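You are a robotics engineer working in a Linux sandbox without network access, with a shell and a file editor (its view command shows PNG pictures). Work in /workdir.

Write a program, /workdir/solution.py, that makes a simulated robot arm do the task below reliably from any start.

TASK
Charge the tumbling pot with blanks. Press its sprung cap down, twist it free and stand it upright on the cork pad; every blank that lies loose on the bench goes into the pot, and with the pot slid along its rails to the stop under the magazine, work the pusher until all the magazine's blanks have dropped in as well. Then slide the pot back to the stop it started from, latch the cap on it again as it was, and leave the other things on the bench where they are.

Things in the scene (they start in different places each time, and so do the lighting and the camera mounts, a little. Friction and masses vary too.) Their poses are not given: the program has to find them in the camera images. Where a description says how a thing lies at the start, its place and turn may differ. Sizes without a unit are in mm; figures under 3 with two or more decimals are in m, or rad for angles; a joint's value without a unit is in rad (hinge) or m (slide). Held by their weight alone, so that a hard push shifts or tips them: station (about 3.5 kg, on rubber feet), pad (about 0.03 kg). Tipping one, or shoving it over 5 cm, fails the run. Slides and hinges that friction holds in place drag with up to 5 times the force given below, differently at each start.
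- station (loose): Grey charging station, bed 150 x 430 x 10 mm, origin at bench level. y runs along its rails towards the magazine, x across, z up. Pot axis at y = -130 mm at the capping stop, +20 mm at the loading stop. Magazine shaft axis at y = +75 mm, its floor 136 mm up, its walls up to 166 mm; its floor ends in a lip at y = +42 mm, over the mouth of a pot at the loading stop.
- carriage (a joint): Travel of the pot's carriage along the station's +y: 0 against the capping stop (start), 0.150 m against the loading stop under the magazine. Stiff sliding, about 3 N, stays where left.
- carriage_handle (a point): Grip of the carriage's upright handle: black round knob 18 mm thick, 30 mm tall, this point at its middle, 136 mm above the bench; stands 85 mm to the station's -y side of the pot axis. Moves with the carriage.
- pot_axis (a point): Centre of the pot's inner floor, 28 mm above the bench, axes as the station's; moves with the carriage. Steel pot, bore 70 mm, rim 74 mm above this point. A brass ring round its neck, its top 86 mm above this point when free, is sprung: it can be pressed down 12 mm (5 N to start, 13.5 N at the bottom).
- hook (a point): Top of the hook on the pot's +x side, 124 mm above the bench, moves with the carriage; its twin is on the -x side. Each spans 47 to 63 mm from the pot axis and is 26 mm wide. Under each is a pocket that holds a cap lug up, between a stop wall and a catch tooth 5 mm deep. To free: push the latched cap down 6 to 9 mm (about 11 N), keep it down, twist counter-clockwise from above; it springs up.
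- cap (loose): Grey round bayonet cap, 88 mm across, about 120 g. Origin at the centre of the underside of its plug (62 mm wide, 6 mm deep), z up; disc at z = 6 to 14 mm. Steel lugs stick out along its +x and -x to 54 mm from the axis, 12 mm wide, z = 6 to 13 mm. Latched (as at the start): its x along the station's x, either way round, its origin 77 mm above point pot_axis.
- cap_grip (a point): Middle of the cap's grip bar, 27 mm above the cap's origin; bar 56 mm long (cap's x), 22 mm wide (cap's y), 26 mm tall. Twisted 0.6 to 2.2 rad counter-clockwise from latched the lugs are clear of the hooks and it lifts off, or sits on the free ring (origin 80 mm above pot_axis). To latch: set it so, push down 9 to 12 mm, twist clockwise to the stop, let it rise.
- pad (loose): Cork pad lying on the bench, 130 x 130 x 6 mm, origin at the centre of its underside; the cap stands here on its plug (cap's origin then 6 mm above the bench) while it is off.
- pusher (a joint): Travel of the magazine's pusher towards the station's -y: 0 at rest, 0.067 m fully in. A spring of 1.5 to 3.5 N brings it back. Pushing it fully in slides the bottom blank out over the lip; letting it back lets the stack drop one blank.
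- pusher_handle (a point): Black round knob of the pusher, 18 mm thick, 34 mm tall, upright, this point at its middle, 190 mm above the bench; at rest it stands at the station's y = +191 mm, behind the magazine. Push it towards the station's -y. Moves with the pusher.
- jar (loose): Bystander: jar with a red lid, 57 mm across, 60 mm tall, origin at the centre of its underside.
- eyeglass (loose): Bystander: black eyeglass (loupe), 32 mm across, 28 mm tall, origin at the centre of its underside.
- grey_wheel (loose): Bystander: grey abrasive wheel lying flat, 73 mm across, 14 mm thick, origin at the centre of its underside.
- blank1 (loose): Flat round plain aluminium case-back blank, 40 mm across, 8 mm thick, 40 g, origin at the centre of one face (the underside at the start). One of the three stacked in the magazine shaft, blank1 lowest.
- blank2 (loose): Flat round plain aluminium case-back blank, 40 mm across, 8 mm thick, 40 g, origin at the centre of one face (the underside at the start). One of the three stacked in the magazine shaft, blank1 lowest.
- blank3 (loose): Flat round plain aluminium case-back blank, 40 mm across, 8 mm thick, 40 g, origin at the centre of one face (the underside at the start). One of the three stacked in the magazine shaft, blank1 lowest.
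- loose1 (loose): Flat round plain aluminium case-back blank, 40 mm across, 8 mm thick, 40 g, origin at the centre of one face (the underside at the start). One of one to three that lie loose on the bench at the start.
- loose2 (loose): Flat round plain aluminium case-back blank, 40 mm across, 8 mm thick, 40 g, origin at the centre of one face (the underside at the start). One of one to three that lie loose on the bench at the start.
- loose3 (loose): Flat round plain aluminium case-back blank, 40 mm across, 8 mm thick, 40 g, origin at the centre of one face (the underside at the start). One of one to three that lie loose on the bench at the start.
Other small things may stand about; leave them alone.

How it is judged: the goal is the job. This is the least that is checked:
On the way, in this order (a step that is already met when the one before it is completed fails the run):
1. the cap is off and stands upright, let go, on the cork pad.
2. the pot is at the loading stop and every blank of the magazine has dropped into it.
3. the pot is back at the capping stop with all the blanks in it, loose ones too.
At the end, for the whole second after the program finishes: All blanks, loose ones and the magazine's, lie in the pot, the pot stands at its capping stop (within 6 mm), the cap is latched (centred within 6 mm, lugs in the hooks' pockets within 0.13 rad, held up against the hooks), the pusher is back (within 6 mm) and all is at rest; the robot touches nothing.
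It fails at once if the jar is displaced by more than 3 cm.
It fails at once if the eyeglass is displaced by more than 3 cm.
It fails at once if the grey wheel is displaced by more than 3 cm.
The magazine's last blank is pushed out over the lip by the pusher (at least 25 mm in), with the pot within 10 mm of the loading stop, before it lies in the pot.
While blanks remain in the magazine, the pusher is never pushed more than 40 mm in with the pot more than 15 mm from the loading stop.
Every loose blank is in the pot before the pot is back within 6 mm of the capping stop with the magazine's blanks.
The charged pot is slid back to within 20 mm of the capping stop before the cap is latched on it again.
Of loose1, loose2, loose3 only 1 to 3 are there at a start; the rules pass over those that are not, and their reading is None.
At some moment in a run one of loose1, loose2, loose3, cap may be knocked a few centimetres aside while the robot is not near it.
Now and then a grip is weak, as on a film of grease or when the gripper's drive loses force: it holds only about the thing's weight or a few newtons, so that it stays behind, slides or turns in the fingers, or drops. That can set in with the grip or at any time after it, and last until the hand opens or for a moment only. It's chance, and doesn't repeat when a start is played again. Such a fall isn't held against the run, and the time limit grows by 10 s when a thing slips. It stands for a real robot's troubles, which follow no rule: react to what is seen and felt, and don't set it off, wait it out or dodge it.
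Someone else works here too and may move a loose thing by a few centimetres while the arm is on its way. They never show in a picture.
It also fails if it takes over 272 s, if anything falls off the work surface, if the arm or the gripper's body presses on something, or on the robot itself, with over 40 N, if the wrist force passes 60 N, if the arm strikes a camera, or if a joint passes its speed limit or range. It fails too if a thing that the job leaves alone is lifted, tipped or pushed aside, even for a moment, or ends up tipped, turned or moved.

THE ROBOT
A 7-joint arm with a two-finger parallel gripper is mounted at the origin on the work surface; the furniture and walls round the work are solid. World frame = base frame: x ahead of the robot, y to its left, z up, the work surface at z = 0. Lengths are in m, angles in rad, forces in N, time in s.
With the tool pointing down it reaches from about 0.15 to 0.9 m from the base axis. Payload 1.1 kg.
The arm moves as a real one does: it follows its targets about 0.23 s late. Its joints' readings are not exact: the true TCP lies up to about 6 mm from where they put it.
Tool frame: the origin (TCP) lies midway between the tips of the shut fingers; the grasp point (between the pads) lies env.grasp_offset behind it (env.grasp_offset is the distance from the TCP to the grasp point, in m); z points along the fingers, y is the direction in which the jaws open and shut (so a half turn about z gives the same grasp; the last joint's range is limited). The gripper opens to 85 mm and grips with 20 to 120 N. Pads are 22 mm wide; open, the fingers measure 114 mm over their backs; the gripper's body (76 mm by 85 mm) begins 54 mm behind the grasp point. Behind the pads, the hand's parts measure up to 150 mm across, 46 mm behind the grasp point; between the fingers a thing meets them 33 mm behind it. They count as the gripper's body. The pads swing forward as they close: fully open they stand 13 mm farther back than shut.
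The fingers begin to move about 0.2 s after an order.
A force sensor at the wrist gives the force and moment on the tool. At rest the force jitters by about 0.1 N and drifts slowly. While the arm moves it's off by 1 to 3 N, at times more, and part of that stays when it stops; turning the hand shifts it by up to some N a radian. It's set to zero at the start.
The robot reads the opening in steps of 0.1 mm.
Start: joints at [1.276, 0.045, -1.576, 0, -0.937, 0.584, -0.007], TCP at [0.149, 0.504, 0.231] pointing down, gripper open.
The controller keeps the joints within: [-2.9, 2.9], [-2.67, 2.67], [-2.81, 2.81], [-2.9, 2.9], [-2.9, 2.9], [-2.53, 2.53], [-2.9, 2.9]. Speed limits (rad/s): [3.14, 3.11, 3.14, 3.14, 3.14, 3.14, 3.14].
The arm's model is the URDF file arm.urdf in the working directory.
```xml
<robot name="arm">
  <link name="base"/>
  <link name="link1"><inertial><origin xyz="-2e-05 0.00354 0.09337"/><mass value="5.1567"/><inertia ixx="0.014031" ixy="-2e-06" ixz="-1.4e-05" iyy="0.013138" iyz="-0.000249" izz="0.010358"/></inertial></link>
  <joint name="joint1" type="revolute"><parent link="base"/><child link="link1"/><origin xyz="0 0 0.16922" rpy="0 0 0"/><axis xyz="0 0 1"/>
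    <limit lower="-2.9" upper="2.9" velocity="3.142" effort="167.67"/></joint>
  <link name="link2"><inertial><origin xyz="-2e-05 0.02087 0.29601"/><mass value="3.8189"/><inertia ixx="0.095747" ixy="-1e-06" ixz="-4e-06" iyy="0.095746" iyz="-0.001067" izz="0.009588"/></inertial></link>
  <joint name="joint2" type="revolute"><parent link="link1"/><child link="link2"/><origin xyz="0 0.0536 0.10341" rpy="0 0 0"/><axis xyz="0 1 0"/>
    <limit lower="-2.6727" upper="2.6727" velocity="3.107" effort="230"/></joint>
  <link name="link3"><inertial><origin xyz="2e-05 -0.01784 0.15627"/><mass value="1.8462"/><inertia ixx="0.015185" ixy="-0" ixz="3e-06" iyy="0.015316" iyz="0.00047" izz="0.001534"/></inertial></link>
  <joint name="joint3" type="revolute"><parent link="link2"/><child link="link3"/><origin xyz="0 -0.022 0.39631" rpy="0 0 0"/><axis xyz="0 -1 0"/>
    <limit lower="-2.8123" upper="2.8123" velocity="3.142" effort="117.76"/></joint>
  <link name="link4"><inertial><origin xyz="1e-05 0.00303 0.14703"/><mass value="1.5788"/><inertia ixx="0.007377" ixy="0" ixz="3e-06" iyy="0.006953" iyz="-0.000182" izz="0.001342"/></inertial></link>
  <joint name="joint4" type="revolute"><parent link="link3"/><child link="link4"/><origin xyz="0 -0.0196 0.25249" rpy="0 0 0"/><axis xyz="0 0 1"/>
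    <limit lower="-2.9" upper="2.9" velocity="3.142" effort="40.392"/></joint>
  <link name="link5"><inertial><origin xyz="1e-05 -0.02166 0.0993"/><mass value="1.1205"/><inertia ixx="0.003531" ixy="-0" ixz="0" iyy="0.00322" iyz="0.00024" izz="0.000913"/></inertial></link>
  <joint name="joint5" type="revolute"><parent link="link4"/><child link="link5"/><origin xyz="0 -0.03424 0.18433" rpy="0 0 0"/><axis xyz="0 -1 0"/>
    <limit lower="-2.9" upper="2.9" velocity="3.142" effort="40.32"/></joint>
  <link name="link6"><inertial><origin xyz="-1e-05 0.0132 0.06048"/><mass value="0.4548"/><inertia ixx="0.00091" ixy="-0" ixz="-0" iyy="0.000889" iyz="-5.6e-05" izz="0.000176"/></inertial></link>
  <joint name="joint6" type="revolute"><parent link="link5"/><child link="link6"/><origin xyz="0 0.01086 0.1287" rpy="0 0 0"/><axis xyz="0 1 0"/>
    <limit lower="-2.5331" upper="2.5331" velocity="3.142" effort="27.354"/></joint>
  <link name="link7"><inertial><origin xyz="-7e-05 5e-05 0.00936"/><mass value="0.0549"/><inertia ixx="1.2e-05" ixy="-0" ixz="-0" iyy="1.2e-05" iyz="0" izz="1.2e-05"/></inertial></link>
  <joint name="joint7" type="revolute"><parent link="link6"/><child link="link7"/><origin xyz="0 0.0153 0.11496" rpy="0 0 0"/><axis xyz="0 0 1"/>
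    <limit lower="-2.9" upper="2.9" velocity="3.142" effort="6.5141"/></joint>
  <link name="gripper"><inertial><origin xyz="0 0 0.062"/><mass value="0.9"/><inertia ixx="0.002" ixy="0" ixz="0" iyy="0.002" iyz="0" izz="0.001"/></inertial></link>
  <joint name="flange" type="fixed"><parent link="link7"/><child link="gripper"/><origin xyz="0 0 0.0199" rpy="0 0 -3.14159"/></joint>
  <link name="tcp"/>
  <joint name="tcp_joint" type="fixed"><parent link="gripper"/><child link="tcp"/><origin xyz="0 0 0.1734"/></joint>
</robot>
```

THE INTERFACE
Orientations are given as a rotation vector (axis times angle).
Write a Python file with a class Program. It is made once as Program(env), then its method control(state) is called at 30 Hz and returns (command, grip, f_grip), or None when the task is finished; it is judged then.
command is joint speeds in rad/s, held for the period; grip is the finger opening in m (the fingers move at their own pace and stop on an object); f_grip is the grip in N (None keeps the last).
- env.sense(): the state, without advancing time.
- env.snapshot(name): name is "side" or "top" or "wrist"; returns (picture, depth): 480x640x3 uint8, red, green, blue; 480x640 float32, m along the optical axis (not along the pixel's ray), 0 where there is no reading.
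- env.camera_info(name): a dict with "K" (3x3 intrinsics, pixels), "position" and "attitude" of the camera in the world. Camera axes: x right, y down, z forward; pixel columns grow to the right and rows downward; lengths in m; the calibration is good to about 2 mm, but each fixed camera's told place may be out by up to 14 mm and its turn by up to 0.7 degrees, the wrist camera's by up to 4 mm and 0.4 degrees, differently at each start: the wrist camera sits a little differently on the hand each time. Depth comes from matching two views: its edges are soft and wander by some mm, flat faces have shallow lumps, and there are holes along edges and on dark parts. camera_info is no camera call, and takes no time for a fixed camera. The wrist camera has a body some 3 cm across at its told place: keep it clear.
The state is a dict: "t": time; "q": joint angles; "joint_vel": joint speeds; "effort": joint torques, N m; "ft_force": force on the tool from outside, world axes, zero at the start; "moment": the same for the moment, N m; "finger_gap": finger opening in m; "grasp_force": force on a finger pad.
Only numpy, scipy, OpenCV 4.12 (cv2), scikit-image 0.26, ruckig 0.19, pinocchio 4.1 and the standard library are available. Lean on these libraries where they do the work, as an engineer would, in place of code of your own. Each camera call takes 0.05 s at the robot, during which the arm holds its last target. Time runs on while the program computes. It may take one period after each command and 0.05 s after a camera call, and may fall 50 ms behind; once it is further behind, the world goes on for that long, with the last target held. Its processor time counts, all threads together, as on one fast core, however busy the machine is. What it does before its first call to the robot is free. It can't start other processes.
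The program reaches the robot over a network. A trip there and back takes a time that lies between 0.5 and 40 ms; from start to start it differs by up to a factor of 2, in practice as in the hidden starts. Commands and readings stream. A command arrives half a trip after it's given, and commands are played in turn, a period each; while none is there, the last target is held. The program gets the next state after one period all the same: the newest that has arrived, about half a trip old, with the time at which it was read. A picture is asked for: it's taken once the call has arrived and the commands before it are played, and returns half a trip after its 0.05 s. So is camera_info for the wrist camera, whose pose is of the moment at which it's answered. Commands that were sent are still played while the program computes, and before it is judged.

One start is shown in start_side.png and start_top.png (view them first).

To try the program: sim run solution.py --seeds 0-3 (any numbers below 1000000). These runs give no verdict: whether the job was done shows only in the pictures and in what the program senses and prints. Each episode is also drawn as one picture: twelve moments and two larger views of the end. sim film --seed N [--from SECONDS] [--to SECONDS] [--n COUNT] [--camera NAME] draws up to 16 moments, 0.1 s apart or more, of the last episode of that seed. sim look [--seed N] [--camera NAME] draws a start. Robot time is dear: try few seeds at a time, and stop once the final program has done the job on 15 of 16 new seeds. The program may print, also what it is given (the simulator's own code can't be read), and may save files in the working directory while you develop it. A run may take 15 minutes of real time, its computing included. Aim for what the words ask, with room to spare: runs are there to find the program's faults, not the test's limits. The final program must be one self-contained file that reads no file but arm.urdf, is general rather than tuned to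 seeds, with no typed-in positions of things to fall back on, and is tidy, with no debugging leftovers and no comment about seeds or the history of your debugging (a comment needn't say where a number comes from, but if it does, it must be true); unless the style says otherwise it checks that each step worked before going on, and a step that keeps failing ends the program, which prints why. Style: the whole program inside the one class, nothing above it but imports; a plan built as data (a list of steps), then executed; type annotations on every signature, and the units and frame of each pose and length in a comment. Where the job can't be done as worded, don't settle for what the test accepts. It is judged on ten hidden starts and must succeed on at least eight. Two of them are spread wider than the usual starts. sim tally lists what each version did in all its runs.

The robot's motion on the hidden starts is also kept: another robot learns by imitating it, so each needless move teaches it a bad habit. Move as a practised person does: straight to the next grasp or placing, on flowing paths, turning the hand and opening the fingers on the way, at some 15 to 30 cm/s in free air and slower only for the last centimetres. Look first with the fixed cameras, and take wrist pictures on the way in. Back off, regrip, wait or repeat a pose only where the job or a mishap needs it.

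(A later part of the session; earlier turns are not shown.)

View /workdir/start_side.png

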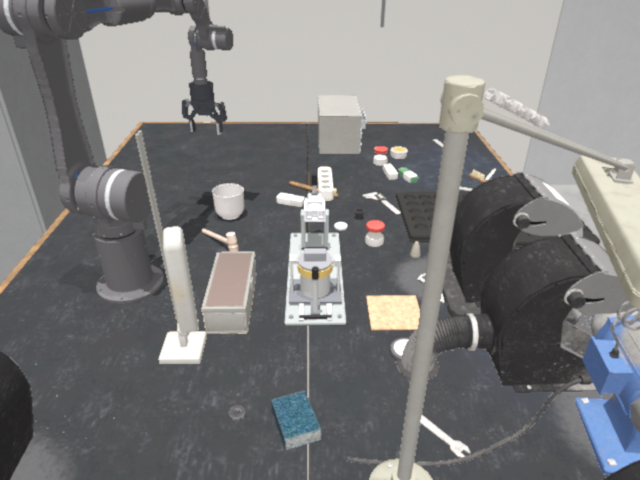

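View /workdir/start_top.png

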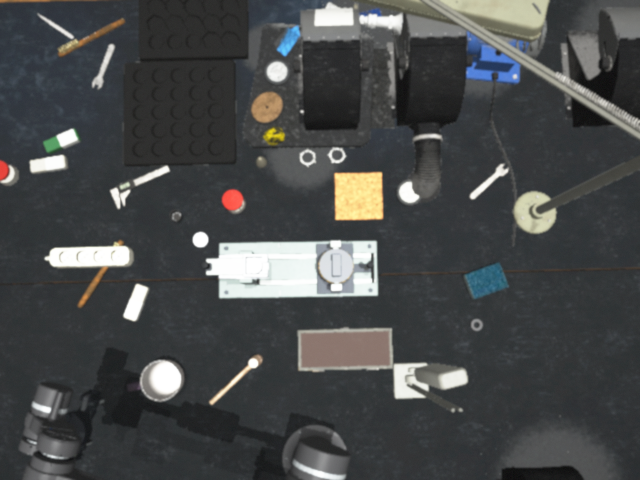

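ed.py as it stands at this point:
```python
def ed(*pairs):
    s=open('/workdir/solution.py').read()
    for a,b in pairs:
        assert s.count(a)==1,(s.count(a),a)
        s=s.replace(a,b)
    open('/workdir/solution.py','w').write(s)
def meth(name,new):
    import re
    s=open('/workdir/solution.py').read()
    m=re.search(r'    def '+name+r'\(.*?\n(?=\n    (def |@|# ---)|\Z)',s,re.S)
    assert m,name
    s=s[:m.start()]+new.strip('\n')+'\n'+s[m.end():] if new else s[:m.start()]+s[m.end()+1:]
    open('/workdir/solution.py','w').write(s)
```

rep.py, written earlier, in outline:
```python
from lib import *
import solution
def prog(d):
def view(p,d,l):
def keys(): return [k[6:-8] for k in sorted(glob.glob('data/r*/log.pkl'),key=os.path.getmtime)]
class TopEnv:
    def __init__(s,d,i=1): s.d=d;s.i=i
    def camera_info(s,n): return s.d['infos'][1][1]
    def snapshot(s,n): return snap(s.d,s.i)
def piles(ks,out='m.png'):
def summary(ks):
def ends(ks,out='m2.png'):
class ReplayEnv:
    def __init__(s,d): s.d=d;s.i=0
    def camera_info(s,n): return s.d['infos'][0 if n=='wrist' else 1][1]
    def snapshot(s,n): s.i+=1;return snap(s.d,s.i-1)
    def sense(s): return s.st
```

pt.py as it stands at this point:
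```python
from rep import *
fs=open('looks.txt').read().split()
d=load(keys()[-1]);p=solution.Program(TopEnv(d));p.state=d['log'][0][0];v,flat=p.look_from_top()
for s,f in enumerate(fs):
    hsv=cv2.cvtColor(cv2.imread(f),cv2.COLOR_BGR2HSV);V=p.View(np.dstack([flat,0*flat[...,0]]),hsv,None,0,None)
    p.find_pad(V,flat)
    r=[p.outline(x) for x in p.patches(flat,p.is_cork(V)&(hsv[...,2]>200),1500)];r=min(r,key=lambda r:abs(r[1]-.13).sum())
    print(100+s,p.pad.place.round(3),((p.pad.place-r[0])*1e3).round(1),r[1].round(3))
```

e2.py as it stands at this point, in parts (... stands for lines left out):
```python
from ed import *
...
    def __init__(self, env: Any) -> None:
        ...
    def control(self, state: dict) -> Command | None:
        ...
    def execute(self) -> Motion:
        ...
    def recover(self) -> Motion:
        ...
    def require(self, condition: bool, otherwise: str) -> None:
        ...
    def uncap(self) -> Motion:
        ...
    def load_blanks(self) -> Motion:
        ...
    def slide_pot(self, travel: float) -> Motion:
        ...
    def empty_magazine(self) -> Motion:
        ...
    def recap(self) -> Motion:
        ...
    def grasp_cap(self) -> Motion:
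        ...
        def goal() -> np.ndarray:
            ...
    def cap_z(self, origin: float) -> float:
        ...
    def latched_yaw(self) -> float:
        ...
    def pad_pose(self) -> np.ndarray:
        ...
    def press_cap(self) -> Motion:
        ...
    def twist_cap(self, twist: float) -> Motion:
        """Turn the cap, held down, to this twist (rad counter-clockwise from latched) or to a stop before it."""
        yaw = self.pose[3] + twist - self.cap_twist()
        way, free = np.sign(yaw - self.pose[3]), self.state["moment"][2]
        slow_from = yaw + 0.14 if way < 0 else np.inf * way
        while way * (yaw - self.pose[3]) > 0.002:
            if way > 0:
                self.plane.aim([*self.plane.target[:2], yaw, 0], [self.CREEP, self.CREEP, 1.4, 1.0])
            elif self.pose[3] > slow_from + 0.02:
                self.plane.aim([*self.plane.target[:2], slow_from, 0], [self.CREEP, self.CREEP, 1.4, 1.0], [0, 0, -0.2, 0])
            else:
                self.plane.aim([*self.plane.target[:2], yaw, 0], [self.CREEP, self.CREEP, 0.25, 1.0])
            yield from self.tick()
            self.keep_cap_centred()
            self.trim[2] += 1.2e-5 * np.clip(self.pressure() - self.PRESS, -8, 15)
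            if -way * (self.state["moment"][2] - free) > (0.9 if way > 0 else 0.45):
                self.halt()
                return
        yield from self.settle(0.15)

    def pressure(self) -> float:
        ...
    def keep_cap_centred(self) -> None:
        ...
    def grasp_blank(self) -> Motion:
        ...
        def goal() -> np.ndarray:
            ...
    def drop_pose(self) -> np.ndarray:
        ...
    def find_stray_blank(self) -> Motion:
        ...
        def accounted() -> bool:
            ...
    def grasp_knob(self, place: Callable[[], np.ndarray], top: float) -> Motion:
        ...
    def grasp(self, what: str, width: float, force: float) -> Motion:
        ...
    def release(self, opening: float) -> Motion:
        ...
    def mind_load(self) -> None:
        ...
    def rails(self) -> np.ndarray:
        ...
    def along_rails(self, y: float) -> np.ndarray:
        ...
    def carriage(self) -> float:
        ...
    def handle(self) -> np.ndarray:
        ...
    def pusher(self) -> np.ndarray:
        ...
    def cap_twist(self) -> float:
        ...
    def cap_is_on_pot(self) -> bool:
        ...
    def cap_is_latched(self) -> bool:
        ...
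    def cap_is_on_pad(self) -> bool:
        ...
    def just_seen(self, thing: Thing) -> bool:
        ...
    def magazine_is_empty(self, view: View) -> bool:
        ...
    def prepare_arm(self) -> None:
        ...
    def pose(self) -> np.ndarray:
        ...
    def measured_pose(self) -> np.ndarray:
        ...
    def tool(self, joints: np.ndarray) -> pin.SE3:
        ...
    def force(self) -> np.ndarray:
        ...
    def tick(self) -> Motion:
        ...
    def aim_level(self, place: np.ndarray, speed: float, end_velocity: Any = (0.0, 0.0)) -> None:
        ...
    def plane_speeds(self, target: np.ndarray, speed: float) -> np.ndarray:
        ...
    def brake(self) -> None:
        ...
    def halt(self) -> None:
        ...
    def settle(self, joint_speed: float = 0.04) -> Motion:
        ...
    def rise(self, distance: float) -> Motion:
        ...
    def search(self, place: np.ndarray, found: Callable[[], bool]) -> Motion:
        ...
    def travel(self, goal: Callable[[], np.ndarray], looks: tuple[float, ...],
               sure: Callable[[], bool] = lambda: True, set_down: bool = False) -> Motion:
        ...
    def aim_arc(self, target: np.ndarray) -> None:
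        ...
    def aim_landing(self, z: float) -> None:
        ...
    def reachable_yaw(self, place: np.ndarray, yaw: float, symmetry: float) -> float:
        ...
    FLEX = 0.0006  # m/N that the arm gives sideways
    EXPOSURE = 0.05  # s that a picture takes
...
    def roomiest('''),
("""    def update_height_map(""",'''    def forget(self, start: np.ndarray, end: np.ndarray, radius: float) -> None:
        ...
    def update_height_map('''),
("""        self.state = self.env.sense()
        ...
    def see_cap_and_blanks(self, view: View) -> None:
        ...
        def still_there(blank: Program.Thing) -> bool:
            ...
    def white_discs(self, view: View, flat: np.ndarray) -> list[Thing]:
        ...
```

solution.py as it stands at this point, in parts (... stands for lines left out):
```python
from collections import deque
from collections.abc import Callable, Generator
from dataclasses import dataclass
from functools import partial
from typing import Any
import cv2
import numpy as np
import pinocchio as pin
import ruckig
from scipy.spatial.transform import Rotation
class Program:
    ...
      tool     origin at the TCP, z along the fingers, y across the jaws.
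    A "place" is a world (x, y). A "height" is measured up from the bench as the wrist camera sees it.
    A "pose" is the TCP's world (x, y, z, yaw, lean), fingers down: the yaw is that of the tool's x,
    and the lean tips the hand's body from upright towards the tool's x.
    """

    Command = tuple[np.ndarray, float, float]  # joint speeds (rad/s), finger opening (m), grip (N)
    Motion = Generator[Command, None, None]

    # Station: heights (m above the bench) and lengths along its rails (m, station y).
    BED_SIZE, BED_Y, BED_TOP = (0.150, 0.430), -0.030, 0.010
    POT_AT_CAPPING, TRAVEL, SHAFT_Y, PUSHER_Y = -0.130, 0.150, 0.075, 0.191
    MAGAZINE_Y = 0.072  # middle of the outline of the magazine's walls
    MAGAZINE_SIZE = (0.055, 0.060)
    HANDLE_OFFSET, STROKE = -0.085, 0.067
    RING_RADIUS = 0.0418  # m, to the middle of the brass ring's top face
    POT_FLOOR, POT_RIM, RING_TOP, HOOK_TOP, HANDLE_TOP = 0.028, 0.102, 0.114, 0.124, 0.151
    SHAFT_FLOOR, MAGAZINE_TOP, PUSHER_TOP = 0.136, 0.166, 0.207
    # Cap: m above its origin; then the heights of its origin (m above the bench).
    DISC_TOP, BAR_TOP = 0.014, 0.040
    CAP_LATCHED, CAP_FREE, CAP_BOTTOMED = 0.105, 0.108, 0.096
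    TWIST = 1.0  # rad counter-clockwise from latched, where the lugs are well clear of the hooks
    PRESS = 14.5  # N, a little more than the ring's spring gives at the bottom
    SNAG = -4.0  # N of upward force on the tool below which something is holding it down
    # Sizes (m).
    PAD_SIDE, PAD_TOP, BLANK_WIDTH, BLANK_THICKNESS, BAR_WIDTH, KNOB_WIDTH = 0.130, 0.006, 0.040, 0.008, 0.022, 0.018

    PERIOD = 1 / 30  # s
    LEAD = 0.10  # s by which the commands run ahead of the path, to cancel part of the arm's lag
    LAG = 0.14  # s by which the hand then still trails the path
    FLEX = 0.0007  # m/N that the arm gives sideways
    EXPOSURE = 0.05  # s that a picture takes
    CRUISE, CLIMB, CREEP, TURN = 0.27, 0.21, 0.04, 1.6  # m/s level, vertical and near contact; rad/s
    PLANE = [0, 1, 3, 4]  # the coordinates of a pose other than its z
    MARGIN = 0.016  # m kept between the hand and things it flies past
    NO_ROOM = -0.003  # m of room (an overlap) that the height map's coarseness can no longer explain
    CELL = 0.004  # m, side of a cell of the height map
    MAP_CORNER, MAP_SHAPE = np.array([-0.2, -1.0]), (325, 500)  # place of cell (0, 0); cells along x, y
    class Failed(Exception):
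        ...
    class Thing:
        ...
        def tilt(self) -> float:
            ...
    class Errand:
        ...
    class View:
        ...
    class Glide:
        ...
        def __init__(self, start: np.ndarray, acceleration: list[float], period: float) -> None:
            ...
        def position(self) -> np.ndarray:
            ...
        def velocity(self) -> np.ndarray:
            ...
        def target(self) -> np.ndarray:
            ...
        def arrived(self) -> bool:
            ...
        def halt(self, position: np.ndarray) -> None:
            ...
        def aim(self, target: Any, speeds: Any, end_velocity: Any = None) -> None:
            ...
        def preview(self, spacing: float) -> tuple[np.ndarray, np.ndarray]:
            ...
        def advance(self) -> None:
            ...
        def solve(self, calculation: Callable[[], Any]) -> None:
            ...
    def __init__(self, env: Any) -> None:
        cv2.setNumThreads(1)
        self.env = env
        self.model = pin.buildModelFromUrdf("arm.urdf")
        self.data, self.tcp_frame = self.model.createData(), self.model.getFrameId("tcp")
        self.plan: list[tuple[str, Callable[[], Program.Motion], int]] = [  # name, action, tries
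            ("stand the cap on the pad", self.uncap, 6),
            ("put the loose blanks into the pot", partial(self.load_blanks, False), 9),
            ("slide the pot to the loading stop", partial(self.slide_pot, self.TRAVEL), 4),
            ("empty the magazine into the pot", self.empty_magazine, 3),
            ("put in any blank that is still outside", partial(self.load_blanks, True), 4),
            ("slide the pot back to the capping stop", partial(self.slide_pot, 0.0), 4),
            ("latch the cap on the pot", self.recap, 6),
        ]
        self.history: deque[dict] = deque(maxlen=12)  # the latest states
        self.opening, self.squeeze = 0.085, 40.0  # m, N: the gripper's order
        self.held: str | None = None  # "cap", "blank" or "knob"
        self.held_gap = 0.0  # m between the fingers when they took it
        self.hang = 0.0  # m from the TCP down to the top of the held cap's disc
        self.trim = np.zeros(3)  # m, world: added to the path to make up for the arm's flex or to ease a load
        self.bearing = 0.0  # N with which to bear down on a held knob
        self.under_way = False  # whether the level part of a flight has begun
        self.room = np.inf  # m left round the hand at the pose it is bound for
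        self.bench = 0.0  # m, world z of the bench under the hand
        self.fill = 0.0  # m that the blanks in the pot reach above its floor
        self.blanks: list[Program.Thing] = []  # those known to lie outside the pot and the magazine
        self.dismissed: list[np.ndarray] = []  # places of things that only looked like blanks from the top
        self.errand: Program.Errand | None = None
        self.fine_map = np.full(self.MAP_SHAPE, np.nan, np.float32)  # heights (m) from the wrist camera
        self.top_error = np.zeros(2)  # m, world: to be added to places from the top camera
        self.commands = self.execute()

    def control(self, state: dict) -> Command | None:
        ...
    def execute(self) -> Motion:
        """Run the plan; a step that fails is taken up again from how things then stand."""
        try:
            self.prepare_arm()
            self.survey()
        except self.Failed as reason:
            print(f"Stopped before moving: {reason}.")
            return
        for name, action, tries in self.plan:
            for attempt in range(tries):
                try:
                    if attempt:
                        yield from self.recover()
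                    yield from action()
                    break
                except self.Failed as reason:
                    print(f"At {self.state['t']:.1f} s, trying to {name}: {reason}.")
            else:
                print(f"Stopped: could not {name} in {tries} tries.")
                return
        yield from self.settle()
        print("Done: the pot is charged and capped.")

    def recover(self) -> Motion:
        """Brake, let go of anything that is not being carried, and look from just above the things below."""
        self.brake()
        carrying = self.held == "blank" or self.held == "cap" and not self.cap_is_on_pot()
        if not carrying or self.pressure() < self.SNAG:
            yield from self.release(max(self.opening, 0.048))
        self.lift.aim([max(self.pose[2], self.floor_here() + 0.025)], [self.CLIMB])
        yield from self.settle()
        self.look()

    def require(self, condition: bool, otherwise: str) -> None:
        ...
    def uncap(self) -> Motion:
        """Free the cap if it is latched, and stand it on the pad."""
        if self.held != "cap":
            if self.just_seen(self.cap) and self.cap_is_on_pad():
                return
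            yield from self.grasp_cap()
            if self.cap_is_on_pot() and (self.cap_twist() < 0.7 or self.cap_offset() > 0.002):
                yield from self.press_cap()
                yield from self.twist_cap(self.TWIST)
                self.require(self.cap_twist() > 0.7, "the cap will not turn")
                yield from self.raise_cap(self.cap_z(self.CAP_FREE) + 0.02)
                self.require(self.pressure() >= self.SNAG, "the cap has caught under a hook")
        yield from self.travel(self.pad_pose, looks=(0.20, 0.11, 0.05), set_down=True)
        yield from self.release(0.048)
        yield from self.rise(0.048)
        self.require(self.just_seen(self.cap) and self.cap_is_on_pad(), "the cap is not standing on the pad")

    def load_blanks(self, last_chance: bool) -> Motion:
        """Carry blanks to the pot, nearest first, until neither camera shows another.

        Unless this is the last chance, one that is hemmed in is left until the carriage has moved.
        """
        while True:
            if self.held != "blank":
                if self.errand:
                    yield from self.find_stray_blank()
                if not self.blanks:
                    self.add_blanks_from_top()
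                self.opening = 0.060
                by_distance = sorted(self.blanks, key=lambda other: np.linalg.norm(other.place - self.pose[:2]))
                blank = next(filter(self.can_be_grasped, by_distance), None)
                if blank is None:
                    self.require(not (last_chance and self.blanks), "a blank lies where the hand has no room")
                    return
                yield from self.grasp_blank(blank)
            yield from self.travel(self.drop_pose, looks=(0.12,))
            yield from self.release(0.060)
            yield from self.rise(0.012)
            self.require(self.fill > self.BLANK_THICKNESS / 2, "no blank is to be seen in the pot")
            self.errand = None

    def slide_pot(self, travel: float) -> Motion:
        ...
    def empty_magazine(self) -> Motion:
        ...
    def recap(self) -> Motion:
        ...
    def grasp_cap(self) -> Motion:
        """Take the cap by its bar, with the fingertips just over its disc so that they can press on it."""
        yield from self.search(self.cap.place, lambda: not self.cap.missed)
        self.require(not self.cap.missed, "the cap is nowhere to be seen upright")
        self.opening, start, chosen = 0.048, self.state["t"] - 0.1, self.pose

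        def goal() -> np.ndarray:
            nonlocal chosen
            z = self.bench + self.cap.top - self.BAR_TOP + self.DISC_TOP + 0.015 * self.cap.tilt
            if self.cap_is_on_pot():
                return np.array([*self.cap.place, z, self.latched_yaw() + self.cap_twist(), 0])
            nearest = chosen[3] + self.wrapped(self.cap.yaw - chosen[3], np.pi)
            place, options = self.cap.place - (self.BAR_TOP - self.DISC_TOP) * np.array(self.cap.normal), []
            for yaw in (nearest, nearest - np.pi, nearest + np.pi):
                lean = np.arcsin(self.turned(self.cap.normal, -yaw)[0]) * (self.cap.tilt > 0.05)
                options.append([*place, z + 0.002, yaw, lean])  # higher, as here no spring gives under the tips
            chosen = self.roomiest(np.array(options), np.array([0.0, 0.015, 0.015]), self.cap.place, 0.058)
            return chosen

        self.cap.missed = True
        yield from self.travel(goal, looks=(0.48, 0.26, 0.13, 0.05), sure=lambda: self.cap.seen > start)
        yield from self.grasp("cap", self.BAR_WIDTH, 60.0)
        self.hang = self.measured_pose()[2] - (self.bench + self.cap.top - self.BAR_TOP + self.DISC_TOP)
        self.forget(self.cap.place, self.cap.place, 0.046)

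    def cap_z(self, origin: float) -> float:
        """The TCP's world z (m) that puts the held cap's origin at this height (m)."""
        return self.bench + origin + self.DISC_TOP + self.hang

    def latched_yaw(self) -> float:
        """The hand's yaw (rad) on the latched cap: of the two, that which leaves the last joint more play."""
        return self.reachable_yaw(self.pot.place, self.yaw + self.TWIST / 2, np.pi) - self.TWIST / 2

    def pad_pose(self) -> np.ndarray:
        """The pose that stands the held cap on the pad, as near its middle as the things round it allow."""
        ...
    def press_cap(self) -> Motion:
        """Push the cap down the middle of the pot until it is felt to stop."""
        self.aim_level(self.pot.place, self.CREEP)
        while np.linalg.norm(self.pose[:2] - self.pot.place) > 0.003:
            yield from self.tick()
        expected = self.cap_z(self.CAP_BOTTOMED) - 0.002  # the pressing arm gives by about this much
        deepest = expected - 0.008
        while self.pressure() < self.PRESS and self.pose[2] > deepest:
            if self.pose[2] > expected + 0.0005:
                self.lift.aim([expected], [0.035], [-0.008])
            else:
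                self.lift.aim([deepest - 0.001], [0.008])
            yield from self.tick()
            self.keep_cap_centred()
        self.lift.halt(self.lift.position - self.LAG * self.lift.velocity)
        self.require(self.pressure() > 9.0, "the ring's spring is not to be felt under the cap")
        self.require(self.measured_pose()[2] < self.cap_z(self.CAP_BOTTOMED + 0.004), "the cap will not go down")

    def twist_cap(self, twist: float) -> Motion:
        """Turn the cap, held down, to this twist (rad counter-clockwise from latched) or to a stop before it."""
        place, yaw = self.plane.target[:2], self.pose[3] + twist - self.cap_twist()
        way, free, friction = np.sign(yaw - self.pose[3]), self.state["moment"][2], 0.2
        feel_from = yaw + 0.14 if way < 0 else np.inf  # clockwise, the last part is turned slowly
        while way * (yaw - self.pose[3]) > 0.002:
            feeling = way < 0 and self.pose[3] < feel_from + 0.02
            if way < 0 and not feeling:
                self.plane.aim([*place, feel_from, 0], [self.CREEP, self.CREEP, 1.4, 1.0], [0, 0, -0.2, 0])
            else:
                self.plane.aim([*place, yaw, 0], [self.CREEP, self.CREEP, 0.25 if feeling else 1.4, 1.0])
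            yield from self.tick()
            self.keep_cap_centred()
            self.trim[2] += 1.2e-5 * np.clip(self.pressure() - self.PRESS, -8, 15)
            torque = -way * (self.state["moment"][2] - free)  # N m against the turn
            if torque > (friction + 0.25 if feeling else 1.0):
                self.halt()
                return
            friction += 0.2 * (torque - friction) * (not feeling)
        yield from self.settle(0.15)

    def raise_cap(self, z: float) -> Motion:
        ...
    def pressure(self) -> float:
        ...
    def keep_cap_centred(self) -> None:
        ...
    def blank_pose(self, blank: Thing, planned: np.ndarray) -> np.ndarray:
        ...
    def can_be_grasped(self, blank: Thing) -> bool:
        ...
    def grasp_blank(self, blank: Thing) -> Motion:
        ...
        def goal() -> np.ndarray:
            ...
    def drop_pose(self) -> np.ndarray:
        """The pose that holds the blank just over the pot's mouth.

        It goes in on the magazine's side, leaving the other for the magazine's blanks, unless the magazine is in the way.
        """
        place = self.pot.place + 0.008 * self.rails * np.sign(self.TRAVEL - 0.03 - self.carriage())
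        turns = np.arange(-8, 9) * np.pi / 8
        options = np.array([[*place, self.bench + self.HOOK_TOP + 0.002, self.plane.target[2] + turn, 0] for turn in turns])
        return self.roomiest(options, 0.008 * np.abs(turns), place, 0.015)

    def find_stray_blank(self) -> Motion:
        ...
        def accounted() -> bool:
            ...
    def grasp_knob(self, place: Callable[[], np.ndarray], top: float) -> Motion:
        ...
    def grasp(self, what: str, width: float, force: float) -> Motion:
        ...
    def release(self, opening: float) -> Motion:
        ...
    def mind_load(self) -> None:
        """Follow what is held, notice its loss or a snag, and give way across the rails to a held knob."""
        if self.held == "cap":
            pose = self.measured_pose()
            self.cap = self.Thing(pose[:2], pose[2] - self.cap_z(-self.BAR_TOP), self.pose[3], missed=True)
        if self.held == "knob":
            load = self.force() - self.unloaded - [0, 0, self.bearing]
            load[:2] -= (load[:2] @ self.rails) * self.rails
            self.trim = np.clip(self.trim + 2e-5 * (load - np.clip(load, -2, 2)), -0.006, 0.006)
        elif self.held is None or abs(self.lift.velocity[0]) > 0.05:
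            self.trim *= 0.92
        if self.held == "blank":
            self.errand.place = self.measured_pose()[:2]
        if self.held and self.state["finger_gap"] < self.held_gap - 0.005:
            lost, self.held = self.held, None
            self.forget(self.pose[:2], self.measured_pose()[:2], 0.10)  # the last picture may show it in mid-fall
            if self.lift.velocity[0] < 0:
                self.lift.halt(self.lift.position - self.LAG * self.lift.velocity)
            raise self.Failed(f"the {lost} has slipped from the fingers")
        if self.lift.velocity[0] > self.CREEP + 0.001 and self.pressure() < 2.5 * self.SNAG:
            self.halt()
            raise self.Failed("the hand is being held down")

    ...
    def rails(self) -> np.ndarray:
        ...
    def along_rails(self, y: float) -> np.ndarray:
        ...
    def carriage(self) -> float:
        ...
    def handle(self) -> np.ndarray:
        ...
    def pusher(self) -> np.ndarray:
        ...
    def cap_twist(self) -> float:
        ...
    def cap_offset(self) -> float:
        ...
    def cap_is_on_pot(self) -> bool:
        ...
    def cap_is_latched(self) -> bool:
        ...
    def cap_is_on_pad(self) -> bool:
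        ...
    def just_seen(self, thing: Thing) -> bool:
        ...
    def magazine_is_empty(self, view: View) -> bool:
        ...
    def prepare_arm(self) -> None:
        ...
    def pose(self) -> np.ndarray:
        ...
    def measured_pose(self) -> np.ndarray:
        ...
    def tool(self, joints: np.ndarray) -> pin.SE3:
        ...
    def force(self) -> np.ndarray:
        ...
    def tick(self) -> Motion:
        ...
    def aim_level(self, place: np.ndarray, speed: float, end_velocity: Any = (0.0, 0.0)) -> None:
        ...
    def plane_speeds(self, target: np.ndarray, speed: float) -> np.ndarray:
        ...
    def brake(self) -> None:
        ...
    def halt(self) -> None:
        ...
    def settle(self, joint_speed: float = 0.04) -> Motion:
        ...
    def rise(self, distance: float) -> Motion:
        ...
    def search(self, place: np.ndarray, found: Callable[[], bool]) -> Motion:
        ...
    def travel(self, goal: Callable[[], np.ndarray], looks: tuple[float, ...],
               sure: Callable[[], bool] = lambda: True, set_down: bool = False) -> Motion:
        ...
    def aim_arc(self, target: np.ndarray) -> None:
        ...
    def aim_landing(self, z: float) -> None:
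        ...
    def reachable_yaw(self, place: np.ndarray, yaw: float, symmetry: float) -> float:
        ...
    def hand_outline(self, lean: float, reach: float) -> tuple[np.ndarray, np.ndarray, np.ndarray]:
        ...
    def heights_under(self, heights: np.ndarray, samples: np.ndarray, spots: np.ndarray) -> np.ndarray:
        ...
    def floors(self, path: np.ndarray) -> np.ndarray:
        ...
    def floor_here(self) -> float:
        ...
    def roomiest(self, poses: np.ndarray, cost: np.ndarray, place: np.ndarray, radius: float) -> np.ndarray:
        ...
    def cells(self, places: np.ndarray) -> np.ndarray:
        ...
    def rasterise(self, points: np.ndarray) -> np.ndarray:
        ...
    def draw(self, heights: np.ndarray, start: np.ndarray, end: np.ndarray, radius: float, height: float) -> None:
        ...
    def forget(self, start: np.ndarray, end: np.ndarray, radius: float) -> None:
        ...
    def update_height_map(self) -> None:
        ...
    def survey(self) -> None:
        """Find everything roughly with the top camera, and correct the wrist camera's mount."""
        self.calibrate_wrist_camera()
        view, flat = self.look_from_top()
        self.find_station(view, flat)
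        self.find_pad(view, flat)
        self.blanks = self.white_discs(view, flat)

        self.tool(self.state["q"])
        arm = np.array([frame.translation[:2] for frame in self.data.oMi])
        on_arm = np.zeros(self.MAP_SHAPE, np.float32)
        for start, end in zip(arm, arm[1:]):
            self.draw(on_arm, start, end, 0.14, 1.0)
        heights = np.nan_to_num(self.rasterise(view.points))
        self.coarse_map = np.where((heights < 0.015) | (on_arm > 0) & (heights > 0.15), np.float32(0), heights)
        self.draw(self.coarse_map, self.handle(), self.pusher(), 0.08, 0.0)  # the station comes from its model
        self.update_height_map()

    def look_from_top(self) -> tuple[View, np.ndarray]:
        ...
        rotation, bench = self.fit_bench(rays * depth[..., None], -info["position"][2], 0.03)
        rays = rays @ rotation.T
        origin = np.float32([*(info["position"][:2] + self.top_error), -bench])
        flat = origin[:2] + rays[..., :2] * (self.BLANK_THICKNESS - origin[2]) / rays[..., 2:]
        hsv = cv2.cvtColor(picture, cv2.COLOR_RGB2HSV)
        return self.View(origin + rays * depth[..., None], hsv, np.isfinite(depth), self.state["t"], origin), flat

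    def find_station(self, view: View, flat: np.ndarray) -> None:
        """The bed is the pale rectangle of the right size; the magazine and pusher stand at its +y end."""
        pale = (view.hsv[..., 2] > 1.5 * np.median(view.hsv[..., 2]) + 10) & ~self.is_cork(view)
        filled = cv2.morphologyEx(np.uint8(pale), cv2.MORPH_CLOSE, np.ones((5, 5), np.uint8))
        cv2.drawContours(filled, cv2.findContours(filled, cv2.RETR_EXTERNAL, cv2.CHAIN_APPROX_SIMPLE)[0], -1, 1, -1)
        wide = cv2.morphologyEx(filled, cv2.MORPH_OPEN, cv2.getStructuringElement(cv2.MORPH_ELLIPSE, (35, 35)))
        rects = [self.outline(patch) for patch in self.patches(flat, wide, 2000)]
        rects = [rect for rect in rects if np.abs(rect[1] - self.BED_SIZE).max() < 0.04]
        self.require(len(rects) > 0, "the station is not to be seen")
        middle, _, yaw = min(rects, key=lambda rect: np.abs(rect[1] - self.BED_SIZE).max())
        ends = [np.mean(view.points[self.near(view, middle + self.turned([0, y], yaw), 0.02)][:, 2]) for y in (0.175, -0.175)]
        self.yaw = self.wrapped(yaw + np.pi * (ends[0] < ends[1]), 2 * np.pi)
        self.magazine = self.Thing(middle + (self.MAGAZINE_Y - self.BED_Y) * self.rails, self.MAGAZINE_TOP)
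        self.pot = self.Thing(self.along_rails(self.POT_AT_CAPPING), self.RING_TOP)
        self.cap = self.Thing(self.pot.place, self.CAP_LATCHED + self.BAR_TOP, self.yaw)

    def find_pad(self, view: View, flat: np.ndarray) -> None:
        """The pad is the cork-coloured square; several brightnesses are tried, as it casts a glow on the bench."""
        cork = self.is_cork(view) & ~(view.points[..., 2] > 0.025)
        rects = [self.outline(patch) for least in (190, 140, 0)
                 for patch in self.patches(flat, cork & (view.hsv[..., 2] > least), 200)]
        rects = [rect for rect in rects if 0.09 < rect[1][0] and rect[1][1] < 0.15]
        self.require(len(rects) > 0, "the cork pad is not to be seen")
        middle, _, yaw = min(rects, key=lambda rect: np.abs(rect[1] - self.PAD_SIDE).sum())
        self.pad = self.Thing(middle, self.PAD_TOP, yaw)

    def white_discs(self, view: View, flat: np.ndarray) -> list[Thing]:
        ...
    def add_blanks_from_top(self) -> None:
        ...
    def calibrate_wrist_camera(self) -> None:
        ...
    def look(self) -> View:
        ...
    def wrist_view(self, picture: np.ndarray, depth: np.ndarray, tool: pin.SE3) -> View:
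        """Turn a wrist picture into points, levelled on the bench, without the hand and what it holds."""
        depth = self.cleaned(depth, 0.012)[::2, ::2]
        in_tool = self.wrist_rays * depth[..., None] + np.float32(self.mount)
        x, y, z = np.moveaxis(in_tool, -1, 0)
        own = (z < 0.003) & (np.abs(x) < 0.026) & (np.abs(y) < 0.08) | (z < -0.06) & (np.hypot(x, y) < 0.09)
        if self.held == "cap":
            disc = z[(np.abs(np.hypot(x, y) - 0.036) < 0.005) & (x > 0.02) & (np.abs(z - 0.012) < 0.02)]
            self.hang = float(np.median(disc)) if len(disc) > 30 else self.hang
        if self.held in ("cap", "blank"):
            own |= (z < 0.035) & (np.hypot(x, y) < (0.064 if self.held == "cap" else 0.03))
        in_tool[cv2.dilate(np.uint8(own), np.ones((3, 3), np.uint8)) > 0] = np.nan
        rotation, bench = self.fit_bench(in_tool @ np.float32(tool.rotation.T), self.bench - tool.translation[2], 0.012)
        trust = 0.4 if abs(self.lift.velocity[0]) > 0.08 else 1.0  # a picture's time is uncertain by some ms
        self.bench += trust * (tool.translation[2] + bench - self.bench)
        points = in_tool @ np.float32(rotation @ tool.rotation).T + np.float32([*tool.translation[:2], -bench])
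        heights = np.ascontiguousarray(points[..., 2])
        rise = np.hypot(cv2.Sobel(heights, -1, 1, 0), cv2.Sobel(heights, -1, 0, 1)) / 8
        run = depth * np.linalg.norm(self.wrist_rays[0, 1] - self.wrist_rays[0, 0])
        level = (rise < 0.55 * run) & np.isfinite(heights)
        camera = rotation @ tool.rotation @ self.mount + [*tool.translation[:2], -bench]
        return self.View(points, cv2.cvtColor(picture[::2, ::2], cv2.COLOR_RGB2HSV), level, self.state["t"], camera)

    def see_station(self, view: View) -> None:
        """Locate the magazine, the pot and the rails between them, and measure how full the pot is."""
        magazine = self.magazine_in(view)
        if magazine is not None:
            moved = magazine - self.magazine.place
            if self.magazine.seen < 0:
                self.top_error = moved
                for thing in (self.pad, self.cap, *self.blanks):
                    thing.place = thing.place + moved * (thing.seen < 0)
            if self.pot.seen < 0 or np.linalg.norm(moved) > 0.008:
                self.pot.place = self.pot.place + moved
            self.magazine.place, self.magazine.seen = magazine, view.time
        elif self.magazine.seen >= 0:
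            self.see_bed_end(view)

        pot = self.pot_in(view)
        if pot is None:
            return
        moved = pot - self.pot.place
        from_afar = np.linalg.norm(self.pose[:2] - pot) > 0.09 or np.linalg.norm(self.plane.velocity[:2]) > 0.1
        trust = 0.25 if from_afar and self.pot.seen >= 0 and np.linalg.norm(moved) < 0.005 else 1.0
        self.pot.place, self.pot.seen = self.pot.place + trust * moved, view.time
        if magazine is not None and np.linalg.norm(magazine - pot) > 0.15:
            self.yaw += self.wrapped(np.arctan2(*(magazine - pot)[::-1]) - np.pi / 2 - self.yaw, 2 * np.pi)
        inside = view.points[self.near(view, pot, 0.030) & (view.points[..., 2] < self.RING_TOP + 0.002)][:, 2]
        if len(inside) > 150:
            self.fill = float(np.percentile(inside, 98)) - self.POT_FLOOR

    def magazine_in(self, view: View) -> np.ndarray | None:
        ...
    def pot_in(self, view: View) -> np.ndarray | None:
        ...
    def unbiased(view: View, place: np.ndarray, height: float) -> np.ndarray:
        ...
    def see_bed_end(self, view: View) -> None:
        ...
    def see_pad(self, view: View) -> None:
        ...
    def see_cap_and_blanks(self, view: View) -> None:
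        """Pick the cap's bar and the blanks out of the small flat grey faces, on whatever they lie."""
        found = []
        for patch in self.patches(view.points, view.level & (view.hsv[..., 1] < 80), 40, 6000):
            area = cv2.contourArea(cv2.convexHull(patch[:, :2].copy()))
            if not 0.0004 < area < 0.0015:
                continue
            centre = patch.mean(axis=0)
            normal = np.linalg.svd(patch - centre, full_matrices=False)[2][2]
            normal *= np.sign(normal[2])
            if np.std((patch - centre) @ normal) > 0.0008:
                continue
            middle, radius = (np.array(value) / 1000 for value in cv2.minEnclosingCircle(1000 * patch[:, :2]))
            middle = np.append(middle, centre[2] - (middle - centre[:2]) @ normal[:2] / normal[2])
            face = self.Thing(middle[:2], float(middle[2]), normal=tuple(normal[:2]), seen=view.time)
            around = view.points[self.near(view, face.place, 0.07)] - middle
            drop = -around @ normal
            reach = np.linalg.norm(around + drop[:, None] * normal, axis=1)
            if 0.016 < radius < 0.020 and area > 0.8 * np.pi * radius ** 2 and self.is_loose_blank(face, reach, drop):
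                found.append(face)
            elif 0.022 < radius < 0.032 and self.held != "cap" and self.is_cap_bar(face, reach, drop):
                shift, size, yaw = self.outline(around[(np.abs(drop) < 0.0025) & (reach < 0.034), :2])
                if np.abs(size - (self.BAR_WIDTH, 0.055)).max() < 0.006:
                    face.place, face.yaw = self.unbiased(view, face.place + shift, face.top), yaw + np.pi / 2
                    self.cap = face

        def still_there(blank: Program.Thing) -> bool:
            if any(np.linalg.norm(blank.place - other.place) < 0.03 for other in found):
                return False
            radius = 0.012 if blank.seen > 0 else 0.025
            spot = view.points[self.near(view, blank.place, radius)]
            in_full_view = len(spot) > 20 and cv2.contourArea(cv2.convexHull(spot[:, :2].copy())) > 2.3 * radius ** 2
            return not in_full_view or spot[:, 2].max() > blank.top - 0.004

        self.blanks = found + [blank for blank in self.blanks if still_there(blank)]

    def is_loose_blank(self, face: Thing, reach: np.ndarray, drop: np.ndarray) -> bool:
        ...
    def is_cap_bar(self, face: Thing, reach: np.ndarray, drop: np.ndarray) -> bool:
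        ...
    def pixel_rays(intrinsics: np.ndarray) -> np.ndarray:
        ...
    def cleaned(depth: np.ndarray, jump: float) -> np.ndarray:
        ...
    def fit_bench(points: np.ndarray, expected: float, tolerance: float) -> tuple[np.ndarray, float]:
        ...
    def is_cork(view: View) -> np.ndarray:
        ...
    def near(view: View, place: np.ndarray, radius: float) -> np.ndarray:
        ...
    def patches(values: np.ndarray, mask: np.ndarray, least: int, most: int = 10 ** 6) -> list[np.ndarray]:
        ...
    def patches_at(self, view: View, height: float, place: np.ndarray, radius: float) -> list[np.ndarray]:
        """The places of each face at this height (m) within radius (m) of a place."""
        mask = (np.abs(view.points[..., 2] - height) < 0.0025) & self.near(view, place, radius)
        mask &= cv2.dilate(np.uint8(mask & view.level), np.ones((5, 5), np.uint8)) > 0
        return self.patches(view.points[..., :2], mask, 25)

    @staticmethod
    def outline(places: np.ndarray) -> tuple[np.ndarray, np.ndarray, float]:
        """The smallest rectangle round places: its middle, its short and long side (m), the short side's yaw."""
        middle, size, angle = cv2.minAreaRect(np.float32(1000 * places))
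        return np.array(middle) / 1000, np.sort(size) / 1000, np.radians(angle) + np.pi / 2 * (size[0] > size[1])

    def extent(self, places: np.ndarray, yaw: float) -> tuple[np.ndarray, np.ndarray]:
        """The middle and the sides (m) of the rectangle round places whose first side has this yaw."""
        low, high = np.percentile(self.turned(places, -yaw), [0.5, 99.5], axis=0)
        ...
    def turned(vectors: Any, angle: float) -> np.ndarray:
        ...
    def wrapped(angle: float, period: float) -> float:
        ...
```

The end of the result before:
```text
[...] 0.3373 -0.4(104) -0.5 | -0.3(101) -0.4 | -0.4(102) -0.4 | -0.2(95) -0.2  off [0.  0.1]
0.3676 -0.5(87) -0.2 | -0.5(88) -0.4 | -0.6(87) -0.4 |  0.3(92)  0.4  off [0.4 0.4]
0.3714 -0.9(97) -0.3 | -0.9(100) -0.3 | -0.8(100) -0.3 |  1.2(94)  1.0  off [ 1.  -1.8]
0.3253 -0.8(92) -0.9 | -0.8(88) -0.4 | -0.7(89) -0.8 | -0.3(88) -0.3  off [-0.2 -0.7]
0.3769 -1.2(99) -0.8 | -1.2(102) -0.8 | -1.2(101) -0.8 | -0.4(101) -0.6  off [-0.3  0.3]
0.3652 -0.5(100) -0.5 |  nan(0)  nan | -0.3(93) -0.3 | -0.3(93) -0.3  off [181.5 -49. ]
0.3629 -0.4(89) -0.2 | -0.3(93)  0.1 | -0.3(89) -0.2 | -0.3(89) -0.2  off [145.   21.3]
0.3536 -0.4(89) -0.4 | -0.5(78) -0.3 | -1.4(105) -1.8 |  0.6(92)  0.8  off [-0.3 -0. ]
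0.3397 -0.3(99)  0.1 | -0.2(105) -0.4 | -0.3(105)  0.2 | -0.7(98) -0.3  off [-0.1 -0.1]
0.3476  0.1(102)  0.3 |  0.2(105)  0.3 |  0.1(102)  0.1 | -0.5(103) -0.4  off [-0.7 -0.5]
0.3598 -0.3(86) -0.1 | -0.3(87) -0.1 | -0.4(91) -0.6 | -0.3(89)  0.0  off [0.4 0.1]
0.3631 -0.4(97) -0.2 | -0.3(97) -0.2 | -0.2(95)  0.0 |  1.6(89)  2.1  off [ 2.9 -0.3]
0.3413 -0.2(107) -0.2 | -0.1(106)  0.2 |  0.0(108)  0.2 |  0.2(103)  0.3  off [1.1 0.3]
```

```bash
cd /workdir && cat > e16.py <<'E'
from ed import *
ed(('''        if self.held == "cap":
            disc = z[(np.abs(np.hypot(x, y) - 0.036) < 0.005) & (x > 0.02) & (np.abs(z - 0.012) < 0.02)]
            self.hang = float(np.median(disc)) if len(disc) > 30 else self.hang
''','''        if self.held == "cap":
            self.see_held_cap(x, y, z)
'''),
('''    def see_station(self''','''    def see_held_cap(self, x: np.ndarray, y: np.ndarray, z: np.ndarray) -> None:
        """Measure how the cap sits in the fingers, by its disc and its bar's end among these points (m, tool frame)."""
        disc = z[(np.abs(np.hypot(x, y) - 0.036) < 0.005) & (x > 0.02) & (np.abs(z - 0.012) < 0.02)]
        if len(disc) > 30:
            self.hang = float(np.median(disc))
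        ahead = x[(np.abs(y) < 0.007) & (np.abs(z - self.hang + 0.013) < 0.006)] - self.BAR_LENGTH / 2
        bar_end = ahead[np.abs(ahead) < 0.012]
        if len(bar_end) > 30:
            self.overhang = float(np.median(bar_end))

    def see_station(self'''),
('''        self.trim = np.zeros(3)''','''        self.overhang = 0.0  # m from the TCP to the held cap's axis, along the tool's x
        self.trim = np.zeros(3)'''),
('''    PAD_SIDE, PAD_TOP, BLANK_WIDTH, BLANK_THICKNESS, BAR_WIDTH, KNOB_WIDTH = 0.130, 0.006, 0.040, 0.008, 0.022, 0.018
''','''    PAD_SIDE, PAD_TOP, BLANK_WIDTH, BLANK_THICKNESS = 0.130, 0.006, 0.040, 0.008
    BAR_LENGTH, BAR_WIDTH, KNOB_WIDTH = 0.056, 0.022, 0.018
'''),
('(self.BAR_WIDTH, 0.055)','(self.BAR_WIDTH, self.BAR_LENGTH - 0.001)'),
('''        self.forget(self.cap.place, self.cap.place, 0.046)
''','''        self.overhang = 0.0
        self.forget(self.cap.place, self.cap.place, 0.046)
'''),
('''    def latched_yaw(self)''','''    def over_pot(self, yaw: float) -> np.ndarray:
        """The TCP's place that puts the held cap on the pot's axis at this yaw (rad)."""
        return self.pot.place - self.turned([self.overhang, 0], yaw)

    def latched_yaw(self)'''),
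('''            yield from self.travel(
                lambda: np.array([*self.pot.place, self.cap_z(self.CAP_FREE + 0.002), yaw, 0]), looks=(0.10,), set_down=True)
''','''            yield from self.travel(lambda: np.array([*self.over_pot(yaw), self.cap_z(self.CAP_FREE + 0.002), yaw, 0]),
                                   looks=(0.10,), set_down=True)
'''),
('''        self.aim_level(self.pot.place, self.CREEP)
        while np.linalg.norm(self.pose[:2] - self.pot.place) > 0.003:
''','''        self.aim_level(self.over_pot(self.pose[3]), self.CREEP)
        while np.linalg.norm(self.pose[:2] - self.plane.target[:2]) > 0.003:
'''),
('''        place, yaw = self.plane.target[:2], self.pose[3] + twist - self.cap_twist()
''','''        yaw = self.pose[3] + twist - self.cap_twist()
        place = self.over_pot(yaw)
'''),
('''            self.cap = self.Thing(pose[:2], pose[2] - self.cap_z(-self.BAR_TOP), self.pose[3], missed=True)
''','''            place = pose[:2] + self.turned([self.overhang, 0], pose[3])
            self.cap = self.Thing(place, pose[2] - self.cap_z(-self.BAR_TOP), self.pose[3], missed=True)
'''))
E
python3 e16.py; awk 'length>120{print FNR": "$0}' solution.py
```

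```text
146:             """Run a calculation; where Ruckig finds no motion, round the state and let each coordinate go its own way."""
513:         It goes in on the magazine's side, leaving the other for the magazine's blanks, unless the magazine is in the way.
517:         options = np.array([[*place, self.bench + self.HOOK_TOP + 0.002, self.plane.target[2] + turn, 0] for turn in turns])
541:         yield from self.travel(lambda: np.array([*place(), self.bench + top - 0.024, self.yaw + turn, 0]), looks=(0.06,))
802:             self.lift.aim([z], [self.CLIMB if self.pose[2] < z - 0.01 else max(self.CREEP, -0.9 * self.lift.velocity[0])])
850:             floors[leans == lean] = (self.heights_under(self.height_map, samples, path[leans == lean]) - lowest).max(axis=1)
858:         """The pose with the most room round the hand less its cost (m); what is within radius (m) of place is ignored."""
862:         cost = cost + (np.abs(poses[:, 3] - np.arctan2(poses[:, 1], poses[:, 0])) > 2.7)  # beyond the last joint's range
953:         ends = [np.mean(view.points[self.near(view, middle + self.turned([0, y], yaw), 0.02)][:, 2]) for y in (0.175, -0.175)]
1139:         patches = self.patches(view.points[..., :2], self.is_cork(view) & low & self.near(view, self.pad.place, 0.17), 300)
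1195:         return bool(solid and np.sum(rim > 0.004) > max(10, 0.6 * len(rim)) and not stowed and (face.top < 0.06 or on_station))
```

```bash
cd /workdir && cat > e17.py <<'E'
from ed import *
ed(('''            """Run a calculation; where Ruckig finds no motion, round the state and let each coordinate go its own way."""
''','''            """Run a calculation; where Ruckig finds no motion, round the state and free the coordinates' timing."""
'''),
('''        It goes in on the magazine's side, leaving the other for the magazine's blanks, unless the magazine is in the way.
''','''        It goes in on the magazine's side, unless that is in the way: the magazine's blanks then lie low beside it.
'''),
('''        turns = np.arange(-8, 9) * np.pi / 8
        options = np.array([[*place, self.bench + self.HOOK_TOP + 0.002, self.plane.target[2] + turn, 0] for turn in turns])
''','''        z, turns = self.bench + self.HOOK_TOP + 0.002, np.arange(-8, 9) * np.pi / 8
        options = np.array([[*place, z, self.plane.target[2] + turn, 0] for turn in turns])
'''),
('''        yield from self.travel(lambda: np.array([*place(), self.bench + top - 0.024, self.yaw + turn, 0]), looks=(0.06,))
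''','''        yield from self.travel(lambda: np.array([*place(), self.bench + top - 0.024, self.yaw + turn, 0]),
                               looks=(0.06,))
'''),
('''        else:
            self.lift.aim([z], [self.CLIMB if self.pose[2] < z - 0.01 else max(self.CREEP, -0.9 * self.lift.velocity[0])])
''','''        elif self.pose[2] < z - 0.01:
            self.lift.aim([z], [self.CLIMB])
        else:
            self.lift.aim([z], [max(self.CREEP, -0.9 * self.lift.velocity[0])])
'''),
('''            floors[leans == lean] = (self.heights_under(self.height_map, samples, path[leans == lean]) - lowest).max(axis=1)
''','''            heights = self.heights_under(self.height_map, samples, path[leans == lean])
            floors[leans == lean] = (heights - lowest).max(axis=1)
'''),
('''        """The pose with the most room round the hand less its cost (m); what is within radius (m) of place is ignored."""
''','''        """The pose with the most room round the hand less its cost (m), ignoring all within radius (m) of place."""
'''),
('''        cost = cost + (np.abs(poses[:, 3] - np.arctan2(poses[:, 1], poses[:, 0])) > 2.7)  # beyond the last joint's range
''','''        beyond_last_joint = np.abs(poses[:, 3] - np.arctan2(poses[:, 1], poses[:, 0])) > 2.7
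        cost = cost + beyond_last_joint
'''),
('''        patches = self.patches(view.points[..., :2], self.is_cork(view) & low & self.near(view, self.pad.place, 0.17), 300)
''','''        mask = self.is_cork(view) & low & self.near(view, self.pad.place, 0.17)
        patches = self.patches(view.points[..., :2], mask, 300)
'''),
('''        return bool(solid and np.sum(rim > 0.004) > max(10, 0.6 * len(rim)) and not stowed and (face.top < 0.06 or on_station))
''','''        proud = np.sum(rim > 0.004) > max(10, 0.6 * len(rim))
        return bool(solid and proud and not stowed and (face.top < 0.06 or on_station))
'''),
('''            ("latch the cap on the pot", self.recap, 6),
''','''            ("latch the cap on the pot", self.recap, 6),
            ("come to rest above the cap", self.settle, 2),
'''),
('''        yield from self.settle()
        print("Done''','''        print("Done'''))
meth('find_station','''    def find_station(self, view: View, flat: np.ndarray) -> None:
        """The bed is the pale rectangle of the right size; the magazine and pusher stand at its +y end."""
        dark = np.median(view.hsv[..., 2])
        beds = self.pale_beds(view, flat, 1.5 * dark + 10) or self.pale_beds(view, flat, 1.5 * dark + 80)
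        self.require(len(beds) > 0, "the station is not to be seen")
        middle, _, yaw = min(beds, key=lambda rect: np.abs(rect[1] - self.BED_SIZE).max())
        ends = [view.points[self.near(view, middle + self.turned([0, y], yaw), 0.02), 2] for y in (0.175, -0.175)]
        self.yaw = self.wrapped(yaw + np.pi * (ends[0].mean() < ends[1].mean()), 2 * np.pi)
        self.magazine = self.Thing(middle + (self.MAGAZINE_Y - self.BED_Y) * self.rails, self.MAGAZINE_TOP)
        self.pot = self.Thing(self.along_rails(self.POT_AT_CAPPING), self.RING_TOP)
        self.cap = self.Thing(self.pot.place, self.CAP_LATCHED + self.BAR_TOP, self.yaw)

    def pale_beds(self, view: View, flat: np.ndarray, least: float) -> list[Rectangle]:
        """The outlines of the bed's size round what is brighter than least (of 255), without narrow neighbours."""
        pale = (view.hsv[..., 2] > least) & ~self.is_cork(view)
        filled = cv2.morphologyEx(np.uint8(pale), cv2.MORPH_CLOSE, np.ones((5, 5), np.uint8))
        cv2.drawContours(filled, cv2.findContours(filled, cv2.RETR_EXTERNAL, cv2.CHAIN_APPROX_SIMPLE)[0], -1, 1, -1)
        wide = cv2.morphologyEx(filled, cv2.MORPH_OPEN, cv2.getStructuringElement(cv2.MORPH_ELLIPSE, (35, 35)))
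        rects = [self.outline(patch) for patch in self.patches(flat, wide, 2000)]
        return [rect for rect in rects if np.abs(rect[1] - self.BED_SIZE).max() < 0.04]
''')
ed(('''    Motion = Generator[Command, None, None]
''','''    Motion = Generator[Command, None, None]
    Rectangle = tuple[np.ndarray, np.ndarray, float]  # its place; short and long side (m); the short side's yaw (rad)
'''),
('''    def outline(places: np.ndarray) -> tuple[np.ndarray, np.ndarray, float]:
        """The smallest rectangle round places: its middle, its short and long side (m), the short side's yaw."""
''','''    def outline(places: np.ndarray) -> Rectangle:
        """The smallest rectangle round places."""
'''))
E
python3 e17.py; awk 'length>120{print FNR": "$0}' solution.py; cat > pt.py <<'E'
from rep import *
fs=open('looks.txt').read().split()
d=load(keys()[-1]);p=solution.Program(TopEnv(d));p.state=d['log'][0][0];v,flat=p.look_from_top()
for add in (10,50,65,80):
  E=[];S=[]
  for s,f in enumerate(fs):
    hsv=cv2.cvtColor(cv2.imread(f),cv2.COLOR_BGR2HSV);V=p.View(np.dstack([flat,0*flat[...,0]]),hsv,None,0,None);dk=np.median(hsv[...,2])
    a=p.pale_beds(V,flat,1.5*dk+10);b=p.pale_beds(V,flat,1.5*dk+add)
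    E.append(np.linalg.norm(a[0][0]-b[0][0]) if b else np.nan);S.append(np.r_[a[0][0],a[0][1],p.wrapped(a[0][2],np.pi)])
  print(add,np.isnan(E).sum(),np.nanmax(E))
S=np.array(S);print(S.min(0),S.max(0))
E
python3 pt.py
```

```text
10 0 0.0
50 5 0.8726143989804144
65 17 0.8727665806174606
80 27 0.8721430642994251
[ 0.4473 -0.4772  0.1544  0.4138 -0.1625] [1.1877 0.1181 0.1885 0.4593 0.1542]
```

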